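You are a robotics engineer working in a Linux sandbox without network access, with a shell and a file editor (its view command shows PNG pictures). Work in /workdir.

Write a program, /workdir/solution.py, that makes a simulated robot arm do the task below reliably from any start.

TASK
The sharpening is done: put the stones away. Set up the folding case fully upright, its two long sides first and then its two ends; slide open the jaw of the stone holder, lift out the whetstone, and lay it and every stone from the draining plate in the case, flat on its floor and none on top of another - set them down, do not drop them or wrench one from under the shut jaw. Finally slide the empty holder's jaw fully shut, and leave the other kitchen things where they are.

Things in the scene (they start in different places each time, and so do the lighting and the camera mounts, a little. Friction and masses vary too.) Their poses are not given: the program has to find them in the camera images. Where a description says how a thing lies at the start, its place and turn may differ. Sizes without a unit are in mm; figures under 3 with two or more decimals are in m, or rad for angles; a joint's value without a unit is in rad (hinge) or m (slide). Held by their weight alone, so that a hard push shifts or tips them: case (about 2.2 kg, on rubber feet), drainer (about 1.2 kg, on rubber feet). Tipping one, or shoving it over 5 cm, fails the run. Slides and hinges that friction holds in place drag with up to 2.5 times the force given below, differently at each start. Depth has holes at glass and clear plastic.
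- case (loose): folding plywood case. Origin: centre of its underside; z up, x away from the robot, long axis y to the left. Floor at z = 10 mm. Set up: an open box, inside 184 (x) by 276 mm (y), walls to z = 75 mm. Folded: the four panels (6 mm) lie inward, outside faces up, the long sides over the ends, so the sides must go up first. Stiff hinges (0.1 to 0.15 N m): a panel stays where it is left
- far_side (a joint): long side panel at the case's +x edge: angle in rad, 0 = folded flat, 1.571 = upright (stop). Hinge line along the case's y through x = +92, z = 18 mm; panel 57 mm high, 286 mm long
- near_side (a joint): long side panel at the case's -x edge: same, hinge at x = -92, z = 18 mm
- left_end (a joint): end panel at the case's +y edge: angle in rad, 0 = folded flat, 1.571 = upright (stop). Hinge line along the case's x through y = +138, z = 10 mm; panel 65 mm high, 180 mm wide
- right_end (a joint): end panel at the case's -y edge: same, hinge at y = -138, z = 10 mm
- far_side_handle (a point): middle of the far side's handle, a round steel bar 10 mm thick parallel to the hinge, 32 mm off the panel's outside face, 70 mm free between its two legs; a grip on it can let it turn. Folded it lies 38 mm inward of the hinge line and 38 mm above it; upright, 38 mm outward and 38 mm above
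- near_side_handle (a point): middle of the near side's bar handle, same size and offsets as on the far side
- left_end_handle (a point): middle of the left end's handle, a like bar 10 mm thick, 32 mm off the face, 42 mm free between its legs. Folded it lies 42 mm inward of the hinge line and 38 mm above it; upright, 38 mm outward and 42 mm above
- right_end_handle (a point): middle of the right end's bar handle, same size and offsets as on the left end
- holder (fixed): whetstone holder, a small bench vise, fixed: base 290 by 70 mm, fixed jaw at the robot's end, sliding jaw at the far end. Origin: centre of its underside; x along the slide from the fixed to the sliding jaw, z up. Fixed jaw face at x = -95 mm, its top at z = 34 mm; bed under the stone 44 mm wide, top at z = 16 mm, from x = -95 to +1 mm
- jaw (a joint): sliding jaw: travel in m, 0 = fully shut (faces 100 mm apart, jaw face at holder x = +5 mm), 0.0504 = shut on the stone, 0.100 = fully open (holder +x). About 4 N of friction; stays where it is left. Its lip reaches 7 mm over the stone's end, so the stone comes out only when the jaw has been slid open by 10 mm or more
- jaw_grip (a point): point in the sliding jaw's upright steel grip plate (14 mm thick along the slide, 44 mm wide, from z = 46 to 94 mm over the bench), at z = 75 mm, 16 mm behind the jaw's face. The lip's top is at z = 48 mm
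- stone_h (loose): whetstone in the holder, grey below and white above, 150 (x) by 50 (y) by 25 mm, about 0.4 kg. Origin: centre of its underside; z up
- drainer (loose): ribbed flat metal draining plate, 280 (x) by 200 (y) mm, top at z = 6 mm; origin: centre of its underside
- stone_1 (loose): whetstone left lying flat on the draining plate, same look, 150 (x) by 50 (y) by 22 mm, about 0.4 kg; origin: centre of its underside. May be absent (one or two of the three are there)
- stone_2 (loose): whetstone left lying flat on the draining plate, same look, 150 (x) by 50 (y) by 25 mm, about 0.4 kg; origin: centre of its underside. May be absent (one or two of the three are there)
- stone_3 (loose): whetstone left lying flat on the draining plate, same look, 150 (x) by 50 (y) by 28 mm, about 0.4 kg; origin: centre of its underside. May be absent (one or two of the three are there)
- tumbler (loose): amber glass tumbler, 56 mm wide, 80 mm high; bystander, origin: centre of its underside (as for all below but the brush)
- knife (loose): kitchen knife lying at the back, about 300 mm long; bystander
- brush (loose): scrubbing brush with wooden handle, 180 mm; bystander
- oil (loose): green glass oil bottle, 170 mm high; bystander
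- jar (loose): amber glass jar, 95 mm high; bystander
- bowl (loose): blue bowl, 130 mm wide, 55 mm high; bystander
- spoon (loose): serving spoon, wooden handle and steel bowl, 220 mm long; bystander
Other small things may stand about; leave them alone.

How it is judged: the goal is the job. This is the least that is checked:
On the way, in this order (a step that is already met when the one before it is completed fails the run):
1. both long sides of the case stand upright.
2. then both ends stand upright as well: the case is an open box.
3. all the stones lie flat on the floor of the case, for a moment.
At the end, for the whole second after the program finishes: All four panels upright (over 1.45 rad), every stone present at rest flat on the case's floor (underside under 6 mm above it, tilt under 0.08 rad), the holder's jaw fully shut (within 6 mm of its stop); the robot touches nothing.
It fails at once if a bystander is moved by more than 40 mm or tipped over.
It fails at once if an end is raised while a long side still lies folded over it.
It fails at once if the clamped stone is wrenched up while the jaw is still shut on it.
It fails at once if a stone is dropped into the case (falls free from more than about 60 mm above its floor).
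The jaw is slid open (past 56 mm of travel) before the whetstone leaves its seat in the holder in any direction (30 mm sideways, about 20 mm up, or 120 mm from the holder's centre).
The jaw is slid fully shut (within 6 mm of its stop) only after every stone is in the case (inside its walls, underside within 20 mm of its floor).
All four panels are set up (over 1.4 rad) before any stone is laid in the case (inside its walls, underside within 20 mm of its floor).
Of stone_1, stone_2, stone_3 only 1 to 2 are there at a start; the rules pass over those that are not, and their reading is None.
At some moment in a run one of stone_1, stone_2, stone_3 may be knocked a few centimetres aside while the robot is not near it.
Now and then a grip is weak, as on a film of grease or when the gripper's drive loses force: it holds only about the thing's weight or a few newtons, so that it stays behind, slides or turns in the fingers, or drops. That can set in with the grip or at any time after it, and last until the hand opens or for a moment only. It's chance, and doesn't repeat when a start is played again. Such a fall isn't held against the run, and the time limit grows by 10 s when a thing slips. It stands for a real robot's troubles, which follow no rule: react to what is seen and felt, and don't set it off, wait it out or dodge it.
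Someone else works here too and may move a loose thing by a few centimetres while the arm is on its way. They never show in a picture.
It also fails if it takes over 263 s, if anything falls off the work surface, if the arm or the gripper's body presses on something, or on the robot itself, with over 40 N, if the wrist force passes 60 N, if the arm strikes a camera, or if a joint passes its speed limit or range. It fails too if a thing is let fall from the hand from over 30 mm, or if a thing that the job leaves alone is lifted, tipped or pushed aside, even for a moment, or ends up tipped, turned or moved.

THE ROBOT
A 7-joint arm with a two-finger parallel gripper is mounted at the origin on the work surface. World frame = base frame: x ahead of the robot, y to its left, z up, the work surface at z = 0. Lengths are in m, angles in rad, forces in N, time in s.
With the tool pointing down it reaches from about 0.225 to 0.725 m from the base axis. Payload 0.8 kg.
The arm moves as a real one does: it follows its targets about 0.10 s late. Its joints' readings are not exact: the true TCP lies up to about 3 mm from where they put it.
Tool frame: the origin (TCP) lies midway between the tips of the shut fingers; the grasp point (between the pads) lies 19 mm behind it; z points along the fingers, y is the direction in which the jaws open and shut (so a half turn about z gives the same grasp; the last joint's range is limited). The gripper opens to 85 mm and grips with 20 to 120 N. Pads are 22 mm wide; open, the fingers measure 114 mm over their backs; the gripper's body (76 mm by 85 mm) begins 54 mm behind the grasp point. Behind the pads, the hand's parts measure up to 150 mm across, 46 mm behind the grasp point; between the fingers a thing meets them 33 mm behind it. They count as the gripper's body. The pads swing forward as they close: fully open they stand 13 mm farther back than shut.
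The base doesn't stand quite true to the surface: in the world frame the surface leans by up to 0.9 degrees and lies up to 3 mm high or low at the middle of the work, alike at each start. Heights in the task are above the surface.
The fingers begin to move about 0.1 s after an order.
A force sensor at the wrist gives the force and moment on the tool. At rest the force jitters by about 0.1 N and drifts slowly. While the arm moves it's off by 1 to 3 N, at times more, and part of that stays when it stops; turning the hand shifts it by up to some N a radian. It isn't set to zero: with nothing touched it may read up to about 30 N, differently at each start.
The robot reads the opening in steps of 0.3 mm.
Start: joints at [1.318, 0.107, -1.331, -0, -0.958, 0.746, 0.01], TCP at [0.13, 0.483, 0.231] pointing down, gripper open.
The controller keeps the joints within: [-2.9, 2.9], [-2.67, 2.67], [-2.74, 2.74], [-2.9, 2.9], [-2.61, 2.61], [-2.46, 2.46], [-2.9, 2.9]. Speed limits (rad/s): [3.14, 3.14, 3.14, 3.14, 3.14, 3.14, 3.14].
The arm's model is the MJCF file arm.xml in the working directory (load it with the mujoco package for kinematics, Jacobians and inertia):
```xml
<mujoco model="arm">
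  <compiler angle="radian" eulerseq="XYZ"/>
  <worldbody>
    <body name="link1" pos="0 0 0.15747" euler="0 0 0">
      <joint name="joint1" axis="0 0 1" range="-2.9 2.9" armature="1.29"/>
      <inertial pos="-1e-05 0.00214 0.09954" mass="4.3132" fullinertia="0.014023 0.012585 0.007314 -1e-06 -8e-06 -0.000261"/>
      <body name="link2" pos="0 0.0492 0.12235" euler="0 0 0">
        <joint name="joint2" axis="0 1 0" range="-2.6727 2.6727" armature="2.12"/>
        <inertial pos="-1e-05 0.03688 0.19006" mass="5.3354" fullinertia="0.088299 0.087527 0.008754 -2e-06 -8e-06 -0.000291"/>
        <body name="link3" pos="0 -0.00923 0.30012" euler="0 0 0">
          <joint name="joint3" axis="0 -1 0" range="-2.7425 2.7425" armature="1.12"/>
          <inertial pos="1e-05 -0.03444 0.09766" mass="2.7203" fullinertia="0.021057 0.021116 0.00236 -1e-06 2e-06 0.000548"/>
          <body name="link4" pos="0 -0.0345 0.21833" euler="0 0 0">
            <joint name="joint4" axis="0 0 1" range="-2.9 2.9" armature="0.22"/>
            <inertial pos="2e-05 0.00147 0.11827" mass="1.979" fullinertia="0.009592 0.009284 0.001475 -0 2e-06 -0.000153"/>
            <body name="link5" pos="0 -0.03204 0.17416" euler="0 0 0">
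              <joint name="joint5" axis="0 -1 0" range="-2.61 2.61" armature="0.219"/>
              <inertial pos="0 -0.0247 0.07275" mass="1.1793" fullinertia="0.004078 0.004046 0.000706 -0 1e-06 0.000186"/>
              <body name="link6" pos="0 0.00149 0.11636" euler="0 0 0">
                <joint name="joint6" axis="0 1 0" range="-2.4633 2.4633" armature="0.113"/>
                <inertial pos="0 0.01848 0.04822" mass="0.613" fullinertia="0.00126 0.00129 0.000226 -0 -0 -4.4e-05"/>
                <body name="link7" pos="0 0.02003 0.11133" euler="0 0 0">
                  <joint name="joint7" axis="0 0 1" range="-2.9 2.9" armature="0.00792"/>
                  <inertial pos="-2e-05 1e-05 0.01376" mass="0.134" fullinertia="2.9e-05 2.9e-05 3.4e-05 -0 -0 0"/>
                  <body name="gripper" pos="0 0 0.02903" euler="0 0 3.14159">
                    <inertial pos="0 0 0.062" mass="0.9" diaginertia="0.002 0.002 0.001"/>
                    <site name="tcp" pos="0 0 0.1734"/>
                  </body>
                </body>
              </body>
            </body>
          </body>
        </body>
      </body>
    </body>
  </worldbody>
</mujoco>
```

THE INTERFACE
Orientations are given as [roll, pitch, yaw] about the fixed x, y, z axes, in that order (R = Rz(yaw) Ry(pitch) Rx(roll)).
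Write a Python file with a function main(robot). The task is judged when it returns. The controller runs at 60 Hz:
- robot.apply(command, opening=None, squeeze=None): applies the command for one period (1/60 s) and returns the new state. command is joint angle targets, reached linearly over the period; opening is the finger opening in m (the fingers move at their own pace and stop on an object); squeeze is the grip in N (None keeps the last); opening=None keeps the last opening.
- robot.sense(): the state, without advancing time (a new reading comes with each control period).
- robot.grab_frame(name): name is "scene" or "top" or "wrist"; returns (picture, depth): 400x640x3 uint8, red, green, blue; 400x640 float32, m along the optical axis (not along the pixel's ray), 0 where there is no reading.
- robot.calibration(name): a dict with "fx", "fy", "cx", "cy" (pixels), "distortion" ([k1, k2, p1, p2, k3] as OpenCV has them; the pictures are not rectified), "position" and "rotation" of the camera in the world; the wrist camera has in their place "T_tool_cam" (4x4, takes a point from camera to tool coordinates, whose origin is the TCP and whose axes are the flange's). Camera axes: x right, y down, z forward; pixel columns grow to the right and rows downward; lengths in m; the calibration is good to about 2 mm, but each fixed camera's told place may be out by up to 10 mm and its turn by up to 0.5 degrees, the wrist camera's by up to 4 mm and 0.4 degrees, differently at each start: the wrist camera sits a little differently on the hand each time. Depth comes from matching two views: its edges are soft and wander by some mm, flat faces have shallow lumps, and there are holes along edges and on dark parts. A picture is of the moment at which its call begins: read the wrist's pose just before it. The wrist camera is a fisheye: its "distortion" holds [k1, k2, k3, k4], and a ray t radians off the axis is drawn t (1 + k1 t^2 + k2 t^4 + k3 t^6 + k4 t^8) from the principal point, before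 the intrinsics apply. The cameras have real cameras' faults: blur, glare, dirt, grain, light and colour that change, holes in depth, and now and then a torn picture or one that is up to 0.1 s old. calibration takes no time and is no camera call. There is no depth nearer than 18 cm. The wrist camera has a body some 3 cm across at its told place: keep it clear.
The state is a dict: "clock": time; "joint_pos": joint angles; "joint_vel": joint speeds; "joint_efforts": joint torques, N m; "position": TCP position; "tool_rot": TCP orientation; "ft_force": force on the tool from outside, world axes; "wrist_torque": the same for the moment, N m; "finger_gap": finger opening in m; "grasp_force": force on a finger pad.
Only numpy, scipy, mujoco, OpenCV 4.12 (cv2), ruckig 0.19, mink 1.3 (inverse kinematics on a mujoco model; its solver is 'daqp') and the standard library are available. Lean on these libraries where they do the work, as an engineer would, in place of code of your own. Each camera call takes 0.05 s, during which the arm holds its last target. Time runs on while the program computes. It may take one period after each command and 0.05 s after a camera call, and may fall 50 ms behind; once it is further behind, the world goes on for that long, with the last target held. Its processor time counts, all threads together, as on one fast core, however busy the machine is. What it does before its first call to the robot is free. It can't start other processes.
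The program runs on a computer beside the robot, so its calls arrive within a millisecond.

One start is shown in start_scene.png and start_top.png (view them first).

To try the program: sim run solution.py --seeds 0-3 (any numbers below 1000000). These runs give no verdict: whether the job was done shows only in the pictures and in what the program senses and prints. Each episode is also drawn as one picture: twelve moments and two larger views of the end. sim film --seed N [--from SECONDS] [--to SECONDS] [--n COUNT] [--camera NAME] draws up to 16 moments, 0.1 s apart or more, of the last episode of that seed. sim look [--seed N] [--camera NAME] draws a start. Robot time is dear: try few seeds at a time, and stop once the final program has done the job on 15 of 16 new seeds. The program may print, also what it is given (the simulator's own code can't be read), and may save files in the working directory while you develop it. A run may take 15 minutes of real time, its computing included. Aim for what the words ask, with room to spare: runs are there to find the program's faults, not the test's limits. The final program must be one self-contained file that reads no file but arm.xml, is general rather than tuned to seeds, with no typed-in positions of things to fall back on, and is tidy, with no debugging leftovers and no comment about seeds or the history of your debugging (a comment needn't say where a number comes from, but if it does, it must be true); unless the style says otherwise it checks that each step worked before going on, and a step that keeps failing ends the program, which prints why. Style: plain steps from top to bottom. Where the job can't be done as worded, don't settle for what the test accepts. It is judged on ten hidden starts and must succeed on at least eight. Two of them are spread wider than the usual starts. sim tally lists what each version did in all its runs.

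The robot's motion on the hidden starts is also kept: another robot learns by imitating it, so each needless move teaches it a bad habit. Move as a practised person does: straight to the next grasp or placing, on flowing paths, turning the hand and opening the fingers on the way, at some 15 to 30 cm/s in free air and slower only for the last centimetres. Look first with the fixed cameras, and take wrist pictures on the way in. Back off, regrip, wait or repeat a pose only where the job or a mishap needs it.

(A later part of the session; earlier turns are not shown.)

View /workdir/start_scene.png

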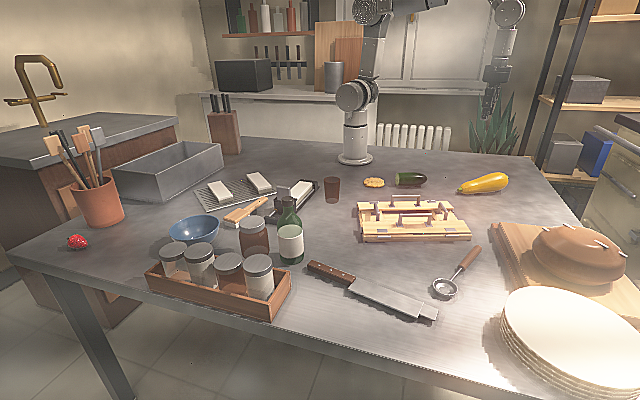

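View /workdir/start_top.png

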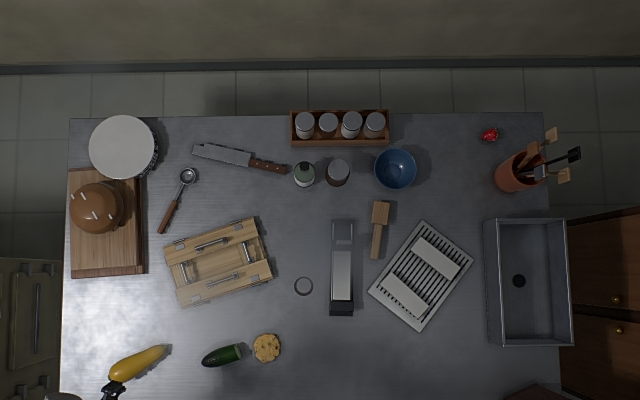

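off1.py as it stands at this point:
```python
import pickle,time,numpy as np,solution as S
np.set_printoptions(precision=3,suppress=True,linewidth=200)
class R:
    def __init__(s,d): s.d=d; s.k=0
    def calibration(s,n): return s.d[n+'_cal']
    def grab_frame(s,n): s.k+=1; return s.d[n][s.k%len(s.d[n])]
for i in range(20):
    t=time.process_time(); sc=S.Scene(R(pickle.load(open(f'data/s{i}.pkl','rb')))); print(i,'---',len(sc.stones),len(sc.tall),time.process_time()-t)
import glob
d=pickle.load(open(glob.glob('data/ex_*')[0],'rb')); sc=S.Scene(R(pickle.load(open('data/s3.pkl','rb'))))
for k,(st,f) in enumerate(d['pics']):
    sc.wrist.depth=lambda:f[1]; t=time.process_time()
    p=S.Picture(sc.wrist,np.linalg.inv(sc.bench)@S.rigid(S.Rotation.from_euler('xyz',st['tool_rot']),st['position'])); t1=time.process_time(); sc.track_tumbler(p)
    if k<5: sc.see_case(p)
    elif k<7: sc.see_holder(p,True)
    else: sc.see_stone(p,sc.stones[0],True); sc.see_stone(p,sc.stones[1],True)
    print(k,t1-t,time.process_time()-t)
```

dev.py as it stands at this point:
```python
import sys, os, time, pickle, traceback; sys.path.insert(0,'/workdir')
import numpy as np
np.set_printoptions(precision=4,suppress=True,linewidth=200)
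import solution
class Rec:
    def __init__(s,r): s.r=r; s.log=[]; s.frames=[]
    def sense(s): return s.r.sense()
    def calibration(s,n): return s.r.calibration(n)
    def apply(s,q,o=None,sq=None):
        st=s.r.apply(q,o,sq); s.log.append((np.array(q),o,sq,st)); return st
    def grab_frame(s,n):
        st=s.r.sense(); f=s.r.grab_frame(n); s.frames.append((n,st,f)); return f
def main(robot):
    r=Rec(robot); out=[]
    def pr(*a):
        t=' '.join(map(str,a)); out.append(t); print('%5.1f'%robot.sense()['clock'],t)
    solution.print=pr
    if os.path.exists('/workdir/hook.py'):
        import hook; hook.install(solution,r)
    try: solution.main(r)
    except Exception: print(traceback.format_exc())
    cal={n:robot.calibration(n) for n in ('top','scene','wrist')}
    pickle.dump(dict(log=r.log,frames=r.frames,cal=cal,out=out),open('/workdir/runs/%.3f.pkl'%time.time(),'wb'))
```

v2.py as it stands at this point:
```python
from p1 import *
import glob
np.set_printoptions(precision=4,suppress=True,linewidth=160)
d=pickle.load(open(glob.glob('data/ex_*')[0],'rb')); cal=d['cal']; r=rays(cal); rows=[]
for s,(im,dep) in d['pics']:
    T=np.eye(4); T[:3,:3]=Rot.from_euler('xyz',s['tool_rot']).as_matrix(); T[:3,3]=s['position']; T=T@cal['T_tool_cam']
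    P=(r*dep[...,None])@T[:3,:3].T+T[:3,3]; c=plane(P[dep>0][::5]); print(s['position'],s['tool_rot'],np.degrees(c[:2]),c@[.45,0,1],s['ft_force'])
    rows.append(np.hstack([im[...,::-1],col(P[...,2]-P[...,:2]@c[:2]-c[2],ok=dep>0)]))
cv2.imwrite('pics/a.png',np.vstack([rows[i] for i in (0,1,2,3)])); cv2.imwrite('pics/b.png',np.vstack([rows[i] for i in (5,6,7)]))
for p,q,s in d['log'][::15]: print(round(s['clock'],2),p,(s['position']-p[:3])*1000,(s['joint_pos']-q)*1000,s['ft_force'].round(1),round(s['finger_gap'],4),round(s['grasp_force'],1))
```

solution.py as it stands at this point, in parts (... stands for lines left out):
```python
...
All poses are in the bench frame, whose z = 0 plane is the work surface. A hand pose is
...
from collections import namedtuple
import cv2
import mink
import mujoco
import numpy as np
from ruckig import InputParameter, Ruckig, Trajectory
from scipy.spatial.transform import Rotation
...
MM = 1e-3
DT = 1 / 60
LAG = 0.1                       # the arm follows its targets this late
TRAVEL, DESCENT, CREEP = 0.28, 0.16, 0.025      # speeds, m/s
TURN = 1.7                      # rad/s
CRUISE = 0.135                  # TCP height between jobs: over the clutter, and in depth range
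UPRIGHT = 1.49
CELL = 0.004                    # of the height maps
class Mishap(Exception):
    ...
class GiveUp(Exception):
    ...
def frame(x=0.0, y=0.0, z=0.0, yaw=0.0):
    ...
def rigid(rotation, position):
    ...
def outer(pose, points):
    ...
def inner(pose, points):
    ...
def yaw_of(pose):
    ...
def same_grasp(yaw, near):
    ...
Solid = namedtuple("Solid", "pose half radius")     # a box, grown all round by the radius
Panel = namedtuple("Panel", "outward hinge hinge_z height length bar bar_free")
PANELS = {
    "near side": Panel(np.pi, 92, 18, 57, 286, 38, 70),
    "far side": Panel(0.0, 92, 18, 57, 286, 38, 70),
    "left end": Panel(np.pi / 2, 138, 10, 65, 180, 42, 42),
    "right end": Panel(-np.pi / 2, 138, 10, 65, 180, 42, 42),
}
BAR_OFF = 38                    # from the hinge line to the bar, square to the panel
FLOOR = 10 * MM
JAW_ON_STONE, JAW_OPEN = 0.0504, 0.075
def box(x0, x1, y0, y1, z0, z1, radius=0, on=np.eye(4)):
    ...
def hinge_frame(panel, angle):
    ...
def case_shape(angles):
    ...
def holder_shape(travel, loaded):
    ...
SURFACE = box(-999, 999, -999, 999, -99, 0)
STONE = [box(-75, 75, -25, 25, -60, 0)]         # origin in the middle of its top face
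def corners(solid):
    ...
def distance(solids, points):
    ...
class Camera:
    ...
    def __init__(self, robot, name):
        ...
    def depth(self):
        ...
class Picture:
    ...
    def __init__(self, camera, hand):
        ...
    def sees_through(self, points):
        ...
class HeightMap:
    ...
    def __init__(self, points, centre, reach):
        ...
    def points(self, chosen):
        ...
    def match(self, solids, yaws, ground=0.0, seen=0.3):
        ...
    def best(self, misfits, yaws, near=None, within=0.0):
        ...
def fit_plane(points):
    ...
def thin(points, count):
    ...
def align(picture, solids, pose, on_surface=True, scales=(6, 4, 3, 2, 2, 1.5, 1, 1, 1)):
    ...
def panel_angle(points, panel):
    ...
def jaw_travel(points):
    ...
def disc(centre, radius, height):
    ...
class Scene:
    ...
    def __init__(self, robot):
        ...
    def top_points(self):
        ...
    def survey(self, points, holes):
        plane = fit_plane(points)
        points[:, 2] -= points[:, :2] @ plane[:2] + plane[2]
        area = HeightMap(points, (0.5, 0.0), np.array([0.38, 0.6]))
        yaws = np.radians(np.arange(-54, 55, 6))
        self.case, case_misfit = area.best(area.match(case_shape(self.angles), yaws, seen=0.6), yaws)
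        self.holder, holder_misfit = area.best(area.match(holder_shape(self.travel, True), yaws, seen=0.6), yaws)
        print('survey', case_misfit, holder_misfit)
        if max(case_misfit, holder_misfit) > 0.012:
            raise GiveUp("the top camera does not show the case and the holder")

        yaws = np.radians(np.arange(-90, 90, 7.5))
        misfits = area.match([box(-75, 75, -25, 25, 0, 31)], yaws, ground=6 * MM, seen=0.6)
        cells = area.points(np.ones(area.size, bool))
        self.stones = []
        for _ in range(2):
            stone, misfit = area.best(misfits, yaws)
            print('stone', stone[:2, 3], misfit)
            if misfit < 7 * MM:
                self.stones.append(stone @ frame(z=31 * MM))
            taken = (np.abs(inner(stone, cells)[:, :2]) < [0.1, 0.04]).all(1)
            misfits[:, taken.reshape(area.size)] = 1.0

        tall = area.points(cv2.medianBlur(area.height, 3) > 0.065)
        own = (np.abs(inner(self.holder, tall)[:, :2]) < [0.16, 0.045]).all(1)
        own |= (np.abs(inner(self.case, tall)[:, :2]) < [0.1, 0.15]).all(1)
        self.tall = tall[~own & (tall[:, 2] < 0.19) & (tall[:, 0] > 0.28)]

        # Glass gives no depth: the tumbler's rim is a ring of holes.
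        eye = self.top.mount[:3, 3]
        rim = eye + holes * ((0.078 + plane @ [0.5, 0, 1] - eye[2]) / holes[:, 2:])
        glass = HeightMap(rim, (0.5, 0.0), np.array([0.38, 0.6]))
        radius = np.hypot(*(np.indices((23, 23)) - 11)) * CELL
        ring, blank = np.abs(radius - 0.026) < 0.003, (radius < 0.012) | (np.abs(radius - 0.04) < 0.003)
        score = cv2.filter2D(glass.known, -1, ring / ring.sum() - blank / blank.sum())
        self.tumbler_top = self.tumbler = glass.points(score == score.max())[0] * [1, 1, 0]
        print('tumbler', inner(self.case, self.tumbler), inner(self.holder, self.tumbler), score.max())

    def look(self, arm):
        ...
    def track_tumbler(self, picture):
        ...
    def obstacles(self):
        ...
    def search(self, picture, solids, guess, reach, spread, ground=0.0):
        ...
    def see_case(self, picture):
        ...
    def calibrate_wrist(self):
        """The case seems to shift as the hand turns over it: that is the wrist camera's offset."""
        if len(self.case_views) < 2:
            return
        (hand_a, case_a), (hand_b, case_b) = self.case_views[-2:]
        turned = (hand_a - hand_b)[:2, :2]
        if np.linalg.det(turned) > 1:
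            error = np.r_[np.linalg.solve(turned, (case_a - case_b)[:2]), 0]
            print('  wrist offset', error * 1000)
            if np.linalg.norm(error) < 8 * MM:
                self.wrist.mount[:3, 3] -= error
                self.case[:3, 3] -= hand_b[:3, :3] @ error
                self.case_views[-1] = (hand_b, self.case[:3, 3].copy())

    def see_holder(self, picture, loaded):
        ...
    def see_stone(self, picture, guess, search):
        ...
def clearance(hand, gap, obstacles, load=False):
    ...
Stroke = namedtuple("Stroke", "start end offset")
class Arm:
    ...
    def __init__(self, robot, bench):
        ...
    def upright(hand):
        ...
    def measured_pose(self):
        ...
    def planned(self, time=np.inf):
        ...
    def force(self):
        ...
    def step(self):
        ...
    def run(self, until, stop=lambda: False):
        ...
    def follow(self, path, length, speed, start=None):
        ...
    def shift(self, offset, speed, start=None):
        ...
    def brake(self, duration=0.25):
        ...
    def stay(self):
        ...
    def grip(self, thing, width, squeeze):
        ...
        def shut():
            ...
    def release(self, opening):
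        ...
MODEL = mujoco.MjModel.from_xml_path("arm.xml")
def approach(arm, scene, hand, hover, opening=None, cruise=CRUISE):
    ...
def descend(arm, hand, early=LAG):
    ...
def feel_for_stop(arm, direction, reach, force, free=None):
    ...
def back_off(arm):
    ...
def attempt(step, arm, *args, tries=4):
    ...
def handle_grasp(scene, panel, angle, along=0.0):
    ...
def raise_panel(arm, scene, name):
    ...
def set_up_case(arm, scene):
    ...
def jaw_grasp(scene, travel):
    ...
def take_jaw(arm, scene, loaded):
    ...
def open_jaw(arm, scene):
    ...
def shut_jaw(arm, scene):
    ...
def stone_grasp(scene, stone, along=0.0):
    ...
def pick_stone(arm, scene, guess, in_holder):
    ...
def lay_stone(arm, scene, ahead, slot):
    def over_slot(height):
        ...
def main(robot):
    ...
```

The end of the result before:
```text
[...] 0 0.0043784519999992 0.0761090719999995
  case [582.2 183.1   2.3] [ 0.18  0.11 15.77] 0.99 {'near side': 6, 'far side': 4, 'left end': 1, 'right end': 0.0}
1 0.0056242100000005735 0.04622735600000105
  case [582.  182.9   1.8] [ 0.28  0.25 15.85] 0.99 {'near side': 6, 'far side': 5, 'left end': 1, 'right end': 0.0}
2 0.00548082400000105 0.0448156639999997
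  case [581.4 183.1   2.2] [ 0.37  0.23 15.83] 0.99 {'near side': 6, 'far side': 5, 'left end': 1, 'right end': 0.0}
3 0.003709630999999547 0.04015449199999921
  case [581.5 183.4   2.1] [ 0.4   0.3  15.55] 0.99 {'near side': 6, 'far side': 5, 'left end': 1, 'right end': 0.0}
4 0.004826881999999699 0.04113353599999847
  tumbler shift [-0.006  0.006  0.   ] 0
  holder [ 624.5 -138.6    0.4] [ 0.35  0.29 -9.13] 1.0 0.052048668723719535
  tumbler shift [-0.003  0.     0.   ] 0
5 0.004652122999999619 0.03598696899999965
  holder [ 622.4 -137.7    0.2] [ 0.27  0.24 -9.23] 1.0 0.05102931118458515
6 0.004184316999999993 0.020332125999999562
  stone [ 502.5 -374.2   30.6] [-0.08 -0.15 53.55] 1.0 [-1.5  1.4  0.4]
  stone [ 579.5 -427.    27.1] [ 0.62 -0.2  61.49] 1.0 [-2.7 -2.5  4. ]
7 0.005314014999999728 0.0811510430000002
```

```bash
cd /workdir; python - <<'E'
s=open('solution.py').read()
s=s.replace("""        self.tumbler_top =""","""        score -= cv2.dilate(np.float32(cv2.medianBlur(area.height, 3) > 0.08), np.ones((15, 15)))     # lids
        self.tumbler_top =""")
s=s.replace("if np.linalg.det(turned) > 1:","if abs(np.linalg.det(turned)) > 1:")
s=s.replace("""        self.stones = []
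        for _""","""        for pose, half in ((self.case, [0.11, 0.15]), (self.holder, [0.15, 0.04])):
            misfits[:, (np.abs(inner(pose, cells)[:, :2]) < half).all(1).reshape(area.size)] = 1.0
        self.stones = []
        for _""")
open('solution.py','w').write(s)
E
OMP_NUM_THREADS=1 OPENBLAS_NUM_THREADS=1 python off1.py | grep -E "^(tumb|stone)" | awk '/stone/{printf "%.4f ",$NF} /tumb/{print}'; sim run dev.py --seeds 3
```

```text
0.0037 0.0119 tumbler [-0.161 -0.105  0.   ] [-0.265  0.109  0.   ] 0.8235294
0.0030 0.0125 tumbler [-0.13  -0.152  0.   ] [-0.138  0.126  0.   ] 0.7794118
0.0037 0.0037 tumbler [-0.175 -0.032  0.   ] [-0.148  0.18   0.   ] 0.85812324
0.0035 0.0039 tumbler [-0.118 -0.13   0.   ] [-0.182  0.162  0.   ] 0.7941176
0.0038 0.0115 tumbler [-0.16  -0.154  0.   ] [-0.122  0.093  0.   ] 0.7794118
0.0033 0.0036 tumbler [-0.129 -0.155  0.   ] [-0.002  0.085  0.   ] 0.7794118
0.0031 0.0045 tumbler [-0.129 -0.144  0.   ] [-0.103  0.138  0.   ] 0.7794118
0.0044 0.0115 tumbler [-0.174 -0.086  0.   ] [-0.092  0.12   0.   ] 0.8235294
0.0038 0.0114 tumbler [-0.179 -0.085  0.   ] [-0.202  0.087  0.   ] 0.7647059
0.0044 0.0121 tumbler [-0.073 -0.38   0.   ] [ 0.032 -0.116  0.   ] 0.7794118
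0.0037 0.0043 tumbler [-0.161 -0.12   0.   ] [-0.152  0.172  0.   ] 0.7794118
0.0037 0.0119 tumbler [-0.131 -0.156  0.   ] [-0.155  0.192  0.   ] 0.72058827
0.0030 0.0113 tumbler [-0.076 -0.242  0.   ] [-0.068  0.108  0.   ] 0.8088235
0.0035 0.0117 tumbler [-0.106 -0.17   0.   ] [0.002 0.123 0.   ] 0.8235294
0.0052 0.0118 tumbler [-0.221 -0.059  0.   ] [-0.162  0.128  0.   ] 0.86330533
0.0035 0.0116 tumbler [-0.17 -0.28  0.  ] [-0.159  0.1    0.   ] 0.8235294
0.0036 0.0111 tumbler [-0.127 -0.137  0.   ] [-0.224  0.116  0.   ] 0.7794118
0.0041 0.0121 tumbler [-0.043 -0.222  0.   ] [-0.1    0.116  0.   ] 0.7941176
0.0040 0.0122 tumbler [-0.112 -0.181  0.   ] [-0.275  0.092  0.   ] 0.7941176
0.0038 0.0124 tumbler [-0.115 -0.177  0.   ] [-0.292  0.066  0.   ] 0.8287115
0.0035 0.0039 tumbler [-0.118 -0.13   0.   ] [-0.182  0.162  0.   ] 0.7941176
seed 3: ran (52.44 s, 0.38 s of it while the program computed)
  peaks (forces smoothed over 0.04 s; joint_speed as a share of its limit): {'wrist_N': 19.31, 'joint_speed': 0.6}; upsets: ['case was moved 25 mm at 1.8 s', 'stone_2 knocked at 32.2 s']
  printed:
      0.4 survey 0.005349356 0.0059120604
      0.5 stone [ 0.504 -0.384] 0.0034153413
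      0.5 stone [ 0.58  -0.436] 0.0039130766
      0.5 tumbler [-0.1177 -0.1304  0.    ] [-0.1816  0.1618  0.    ] 0.7941176
      2.8   case [580.8 183.4   2.1] [ 0.27 -0.03 16.01] 0.99 {'near side': 6, 'far side': 4, 'left end': 0.0, 'right end': None}
      2.8   room 0.0 0.062076148433499165
      3.9   grip handle 0.008928 22.6156023144722 18
      5.6   stop False [36.5212 -0.7479 39.706 ]
      7.4   case [582.2 183.4   2.2] [ 0.32  0.33 15.74] 0.99 {'near side': 90, 'far side': 5, 'left end': 0.0, 'right end': 0.0}
      7.4   room 0.0 0.1356253158800812
      8.3   grip handle 0.008649 23.483536541461945 19
      9.7   stop True [37.2486 -0.3202 38.6753]
     11.8   case [582.6 183.1   1.9] [ 0.34  0.21 15.74] 0.98 {'near side': None, 'far side': 43, 'left end': 1, 'right end': 0.0}
     11.8   wrist offset [0.3787 0.0549 0.    ]
     11.8 11.7 s, set_up_case: a long side is not upright
     14.0   case [582.4 182.7   2.1] [ 0.21  0.18 15.8 ] 0.96 {'near side': 90, 'far side': 90, 'left end': 1, 'right end': None}
     14.0   wrist offset [-0.1665 -0.1372  0.    ]
     15.7   case [582.  182.9   1.8] [ 0.35  0.3  15.7 ] 0.99 {'near side': None, 'far side': None, 'left end': 1, 'right end': 0.0}
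     15.7   wrist offset [-0.2397  0.1751  0.    ]
     15.7   room 0.0 0.13854942162305928
     16.6   grip handle 0.008649 23.57751041650772 19
     18.4   stop False [40.9921  0.6421 42.2083]
     20.5   case [579.7 186.1   2.2] [ 0.35  0.25 15.81] 1.0 {'near side': None, 'far side': None, 'left end': None, 'right end': 0.0}
     20.5   room -0.005 -0.012897281671302857
     21.5   grip handle 0.008928 22.813754975795746 18
     23.3   stop False [38.0626 -4.1554 43.356 ]
     25.2   holder [ 624.5 -138.     0.5] [ 0.3   0.32 -9.92] 1.0 0.05191994865228987
     26.2   grip jaw's plate 0.042966000000000004 56.773443818092346 18
     28.4   holder [ 620.9 -137.8    0.2] [ 0.29  0.22 -9.54] 1.0 0.0730233113689664
     28.4   stone [ 605.1 -135.7   41.2] [ 0.14  0.28 -9.55] 1.0 [-0.3  0.9  0.4]
     28.4   room 0 0.022787130746392992
     29.3   grip stone 0.047988 76.62341594696045 17
     32.0   case [580.7 186.1   1.7] [ 0.28  0.19 15.83] 0.99 {'near side': 49, 'far side': 43, 'left end': 90, 'right end': 90}
     33.3   stop True [ 0.6855 70.8517 18.7246]
     36.8   stone [ 473.  -307.7   31.1] [-0.08 -0.16 55.55] 1.0 [-4.5  2.4 -0.1]
     36.8   room 0 0.06916843583217282
     38.2   grip stone 0.047988 77.35554099082947 17
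     41.1   case [580.2 186.    1.9] [ 0.37  0.07 16.04] 0.88 {'near side': None, 'far side': 43, 'left end': 90, 'right end': 90}
     42.4   stop True [ 0.4444 -0.0955 17.9963]
     45.9   stone [ 579.2 -427.8   27.3] [ 0.28 -0.16 61.38] 1.0 [-3.2  1.4  3.7]
     45.9   room -0.015 0.008770055611703
     47.0   grip stone 0.047988 76.81620955467224 17
     50.3   case [548.5 176.8   2.1] [ 0.46  0.13 16.06] 0.77 {'near side': None, 'far side': None, 'left end': 20, 'right end': 89}
    Traceback (most recent call last):
      File "/workdir/dev.py", line 20, in main
        try: solution.main(r)
             ~~~~~~~~~~~~~^^^
      File "/workdir/solution.py", line 763, in main
        lay_stone(arm, scene, ahead, slot)
        ~~~~~~~~~^^^^^^^^^^^^^^^^^^^^^^^^^
      File "/workdir/solution.py", line 746, in lay_stone
        descend(arm, over_slot(0.012), early=0.15)
        ~~~~~~~^^^^^^^^^^^^^^^^^^^^^^^^^^^^^^^^^^^
      File "/workdir/solution.py", line 610, in descend
        raise Mishap("the hand met something on its way down")
    solution.Mishap: the hand met something on its way down
seed 3 drawn, picture: /workdir/pics/film_22_3.png
1 run
```

View /workdir/pics/film_22_3.png

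```bash
cd /workdir; wc -l solution.py; cat > plt.py <<'E'
import pickle,glob,sys,numpy as np,cv2,mujoco
m=mujoco.MjModel.from_xml_path('arm.xml'); dd=mujoco.MjData(m)
def fk(q): dd.qpos[:]=q; mujoco.mj_kinematics(m,dd); return dd.site_xpos[0].copy()
def load(k=-1): return pickle.load(open(sorted(glob.glob('runs/*.pkl'))[k],'rb'))
def plot(d,t0,t1,fn='pics/a.png'):
    L=[l for l in d['log'] if t0<=l[3]['clock']<=t1]; t=np.array([l[3]['clock'] for l in L]); P=np.array([l[3]['position'] for l in L]); C=np.array([fk(l[0]) for l in L])
    F=np.array([l[3]['ft_force'] for l in L])-d['log'][0][3]['ft_force']; V=np.gradient(P,t,axis=0)
    g=np.array([[l[3]['finger_gap']*1000,l[3]['grasp_force']] for l in L])
    Cl=np.stack([np.interp(t-.1,t,C[:,k]) for k in range(3)],1)
    pans=[('F',F),('cmd(t-.1)-pos mm',(Cl-P)*1000),('vel, speed',np.c_[V,np.linalg.norm(V,axis=1)]),('z',P[:,2:]*1000),('gap,gf',g)]; ims=[]
    for n,Y in pans:
        im=np.full((230,1500,3),255,np.uint8); lo,hi=Y.min(),Y.max()+1e-9; X=((t-t0)/(t1-t0)*1440+55).astype(int); f=lambda y:(215-(y-lo)/(hi-lo)*200)
        for s in range(int(np.ceil(t0)),int(t1)+1): x=int((s-t0)/(t1-t0)*1440+55); cv2.line(im,(x,0),(x,230),(220,220,220)); cv2.putText(im,str(s),(x,228),0,.35,(0,0,0))
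        for y in list(np.linspace(lo,hi,5))+[0]: cv2.line(im,(55,int(f(y))),(1500,int(f(y))),(220,220,220) if y else (150,150,150)); cv2.putText(im,'%.3g'%y,(0,int(f(y))),0,.4,(0,0,0))
        for k in range(Y.shape[1]): cv2.polylines(im,[np.c_[X,f(Y[:,k])].astype(np.int32)],False,[(0,0,255),(0,160,0),(255,0,0),(0,0,0)][k],1,cv2.LINE_AA)
        cv2.putText(im,n,(60,14),0,.5,(0,0,0)); ims.append(im)
    cv2.imwrite(fn,np.vstack(ims))
if __name__=='__main__': plot(load(int(sys.argv[1])),float(sys.argv[2]),float(sys.argv[3]),'pics/'+(sys.argv[4] if len(sys.argv)>4 else 'a')+'.png')
E
python plt.py -1 0 12 a; python plt.py -1 16 35 b
```

View /workdir/pics/a.png

View /workdir/pics/b.png

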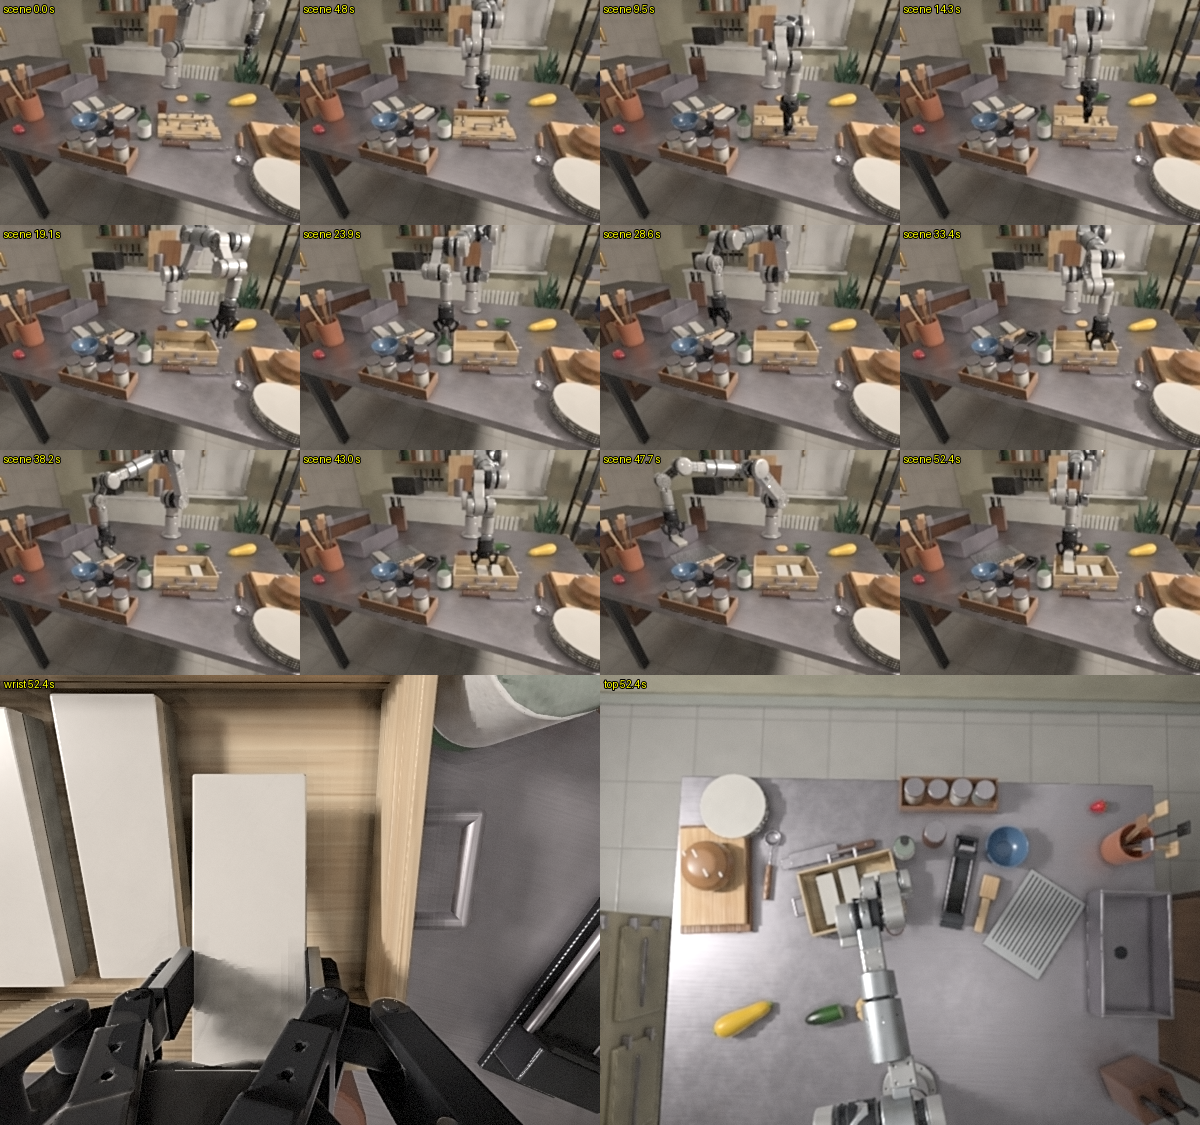

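```text
767 solution.py
```

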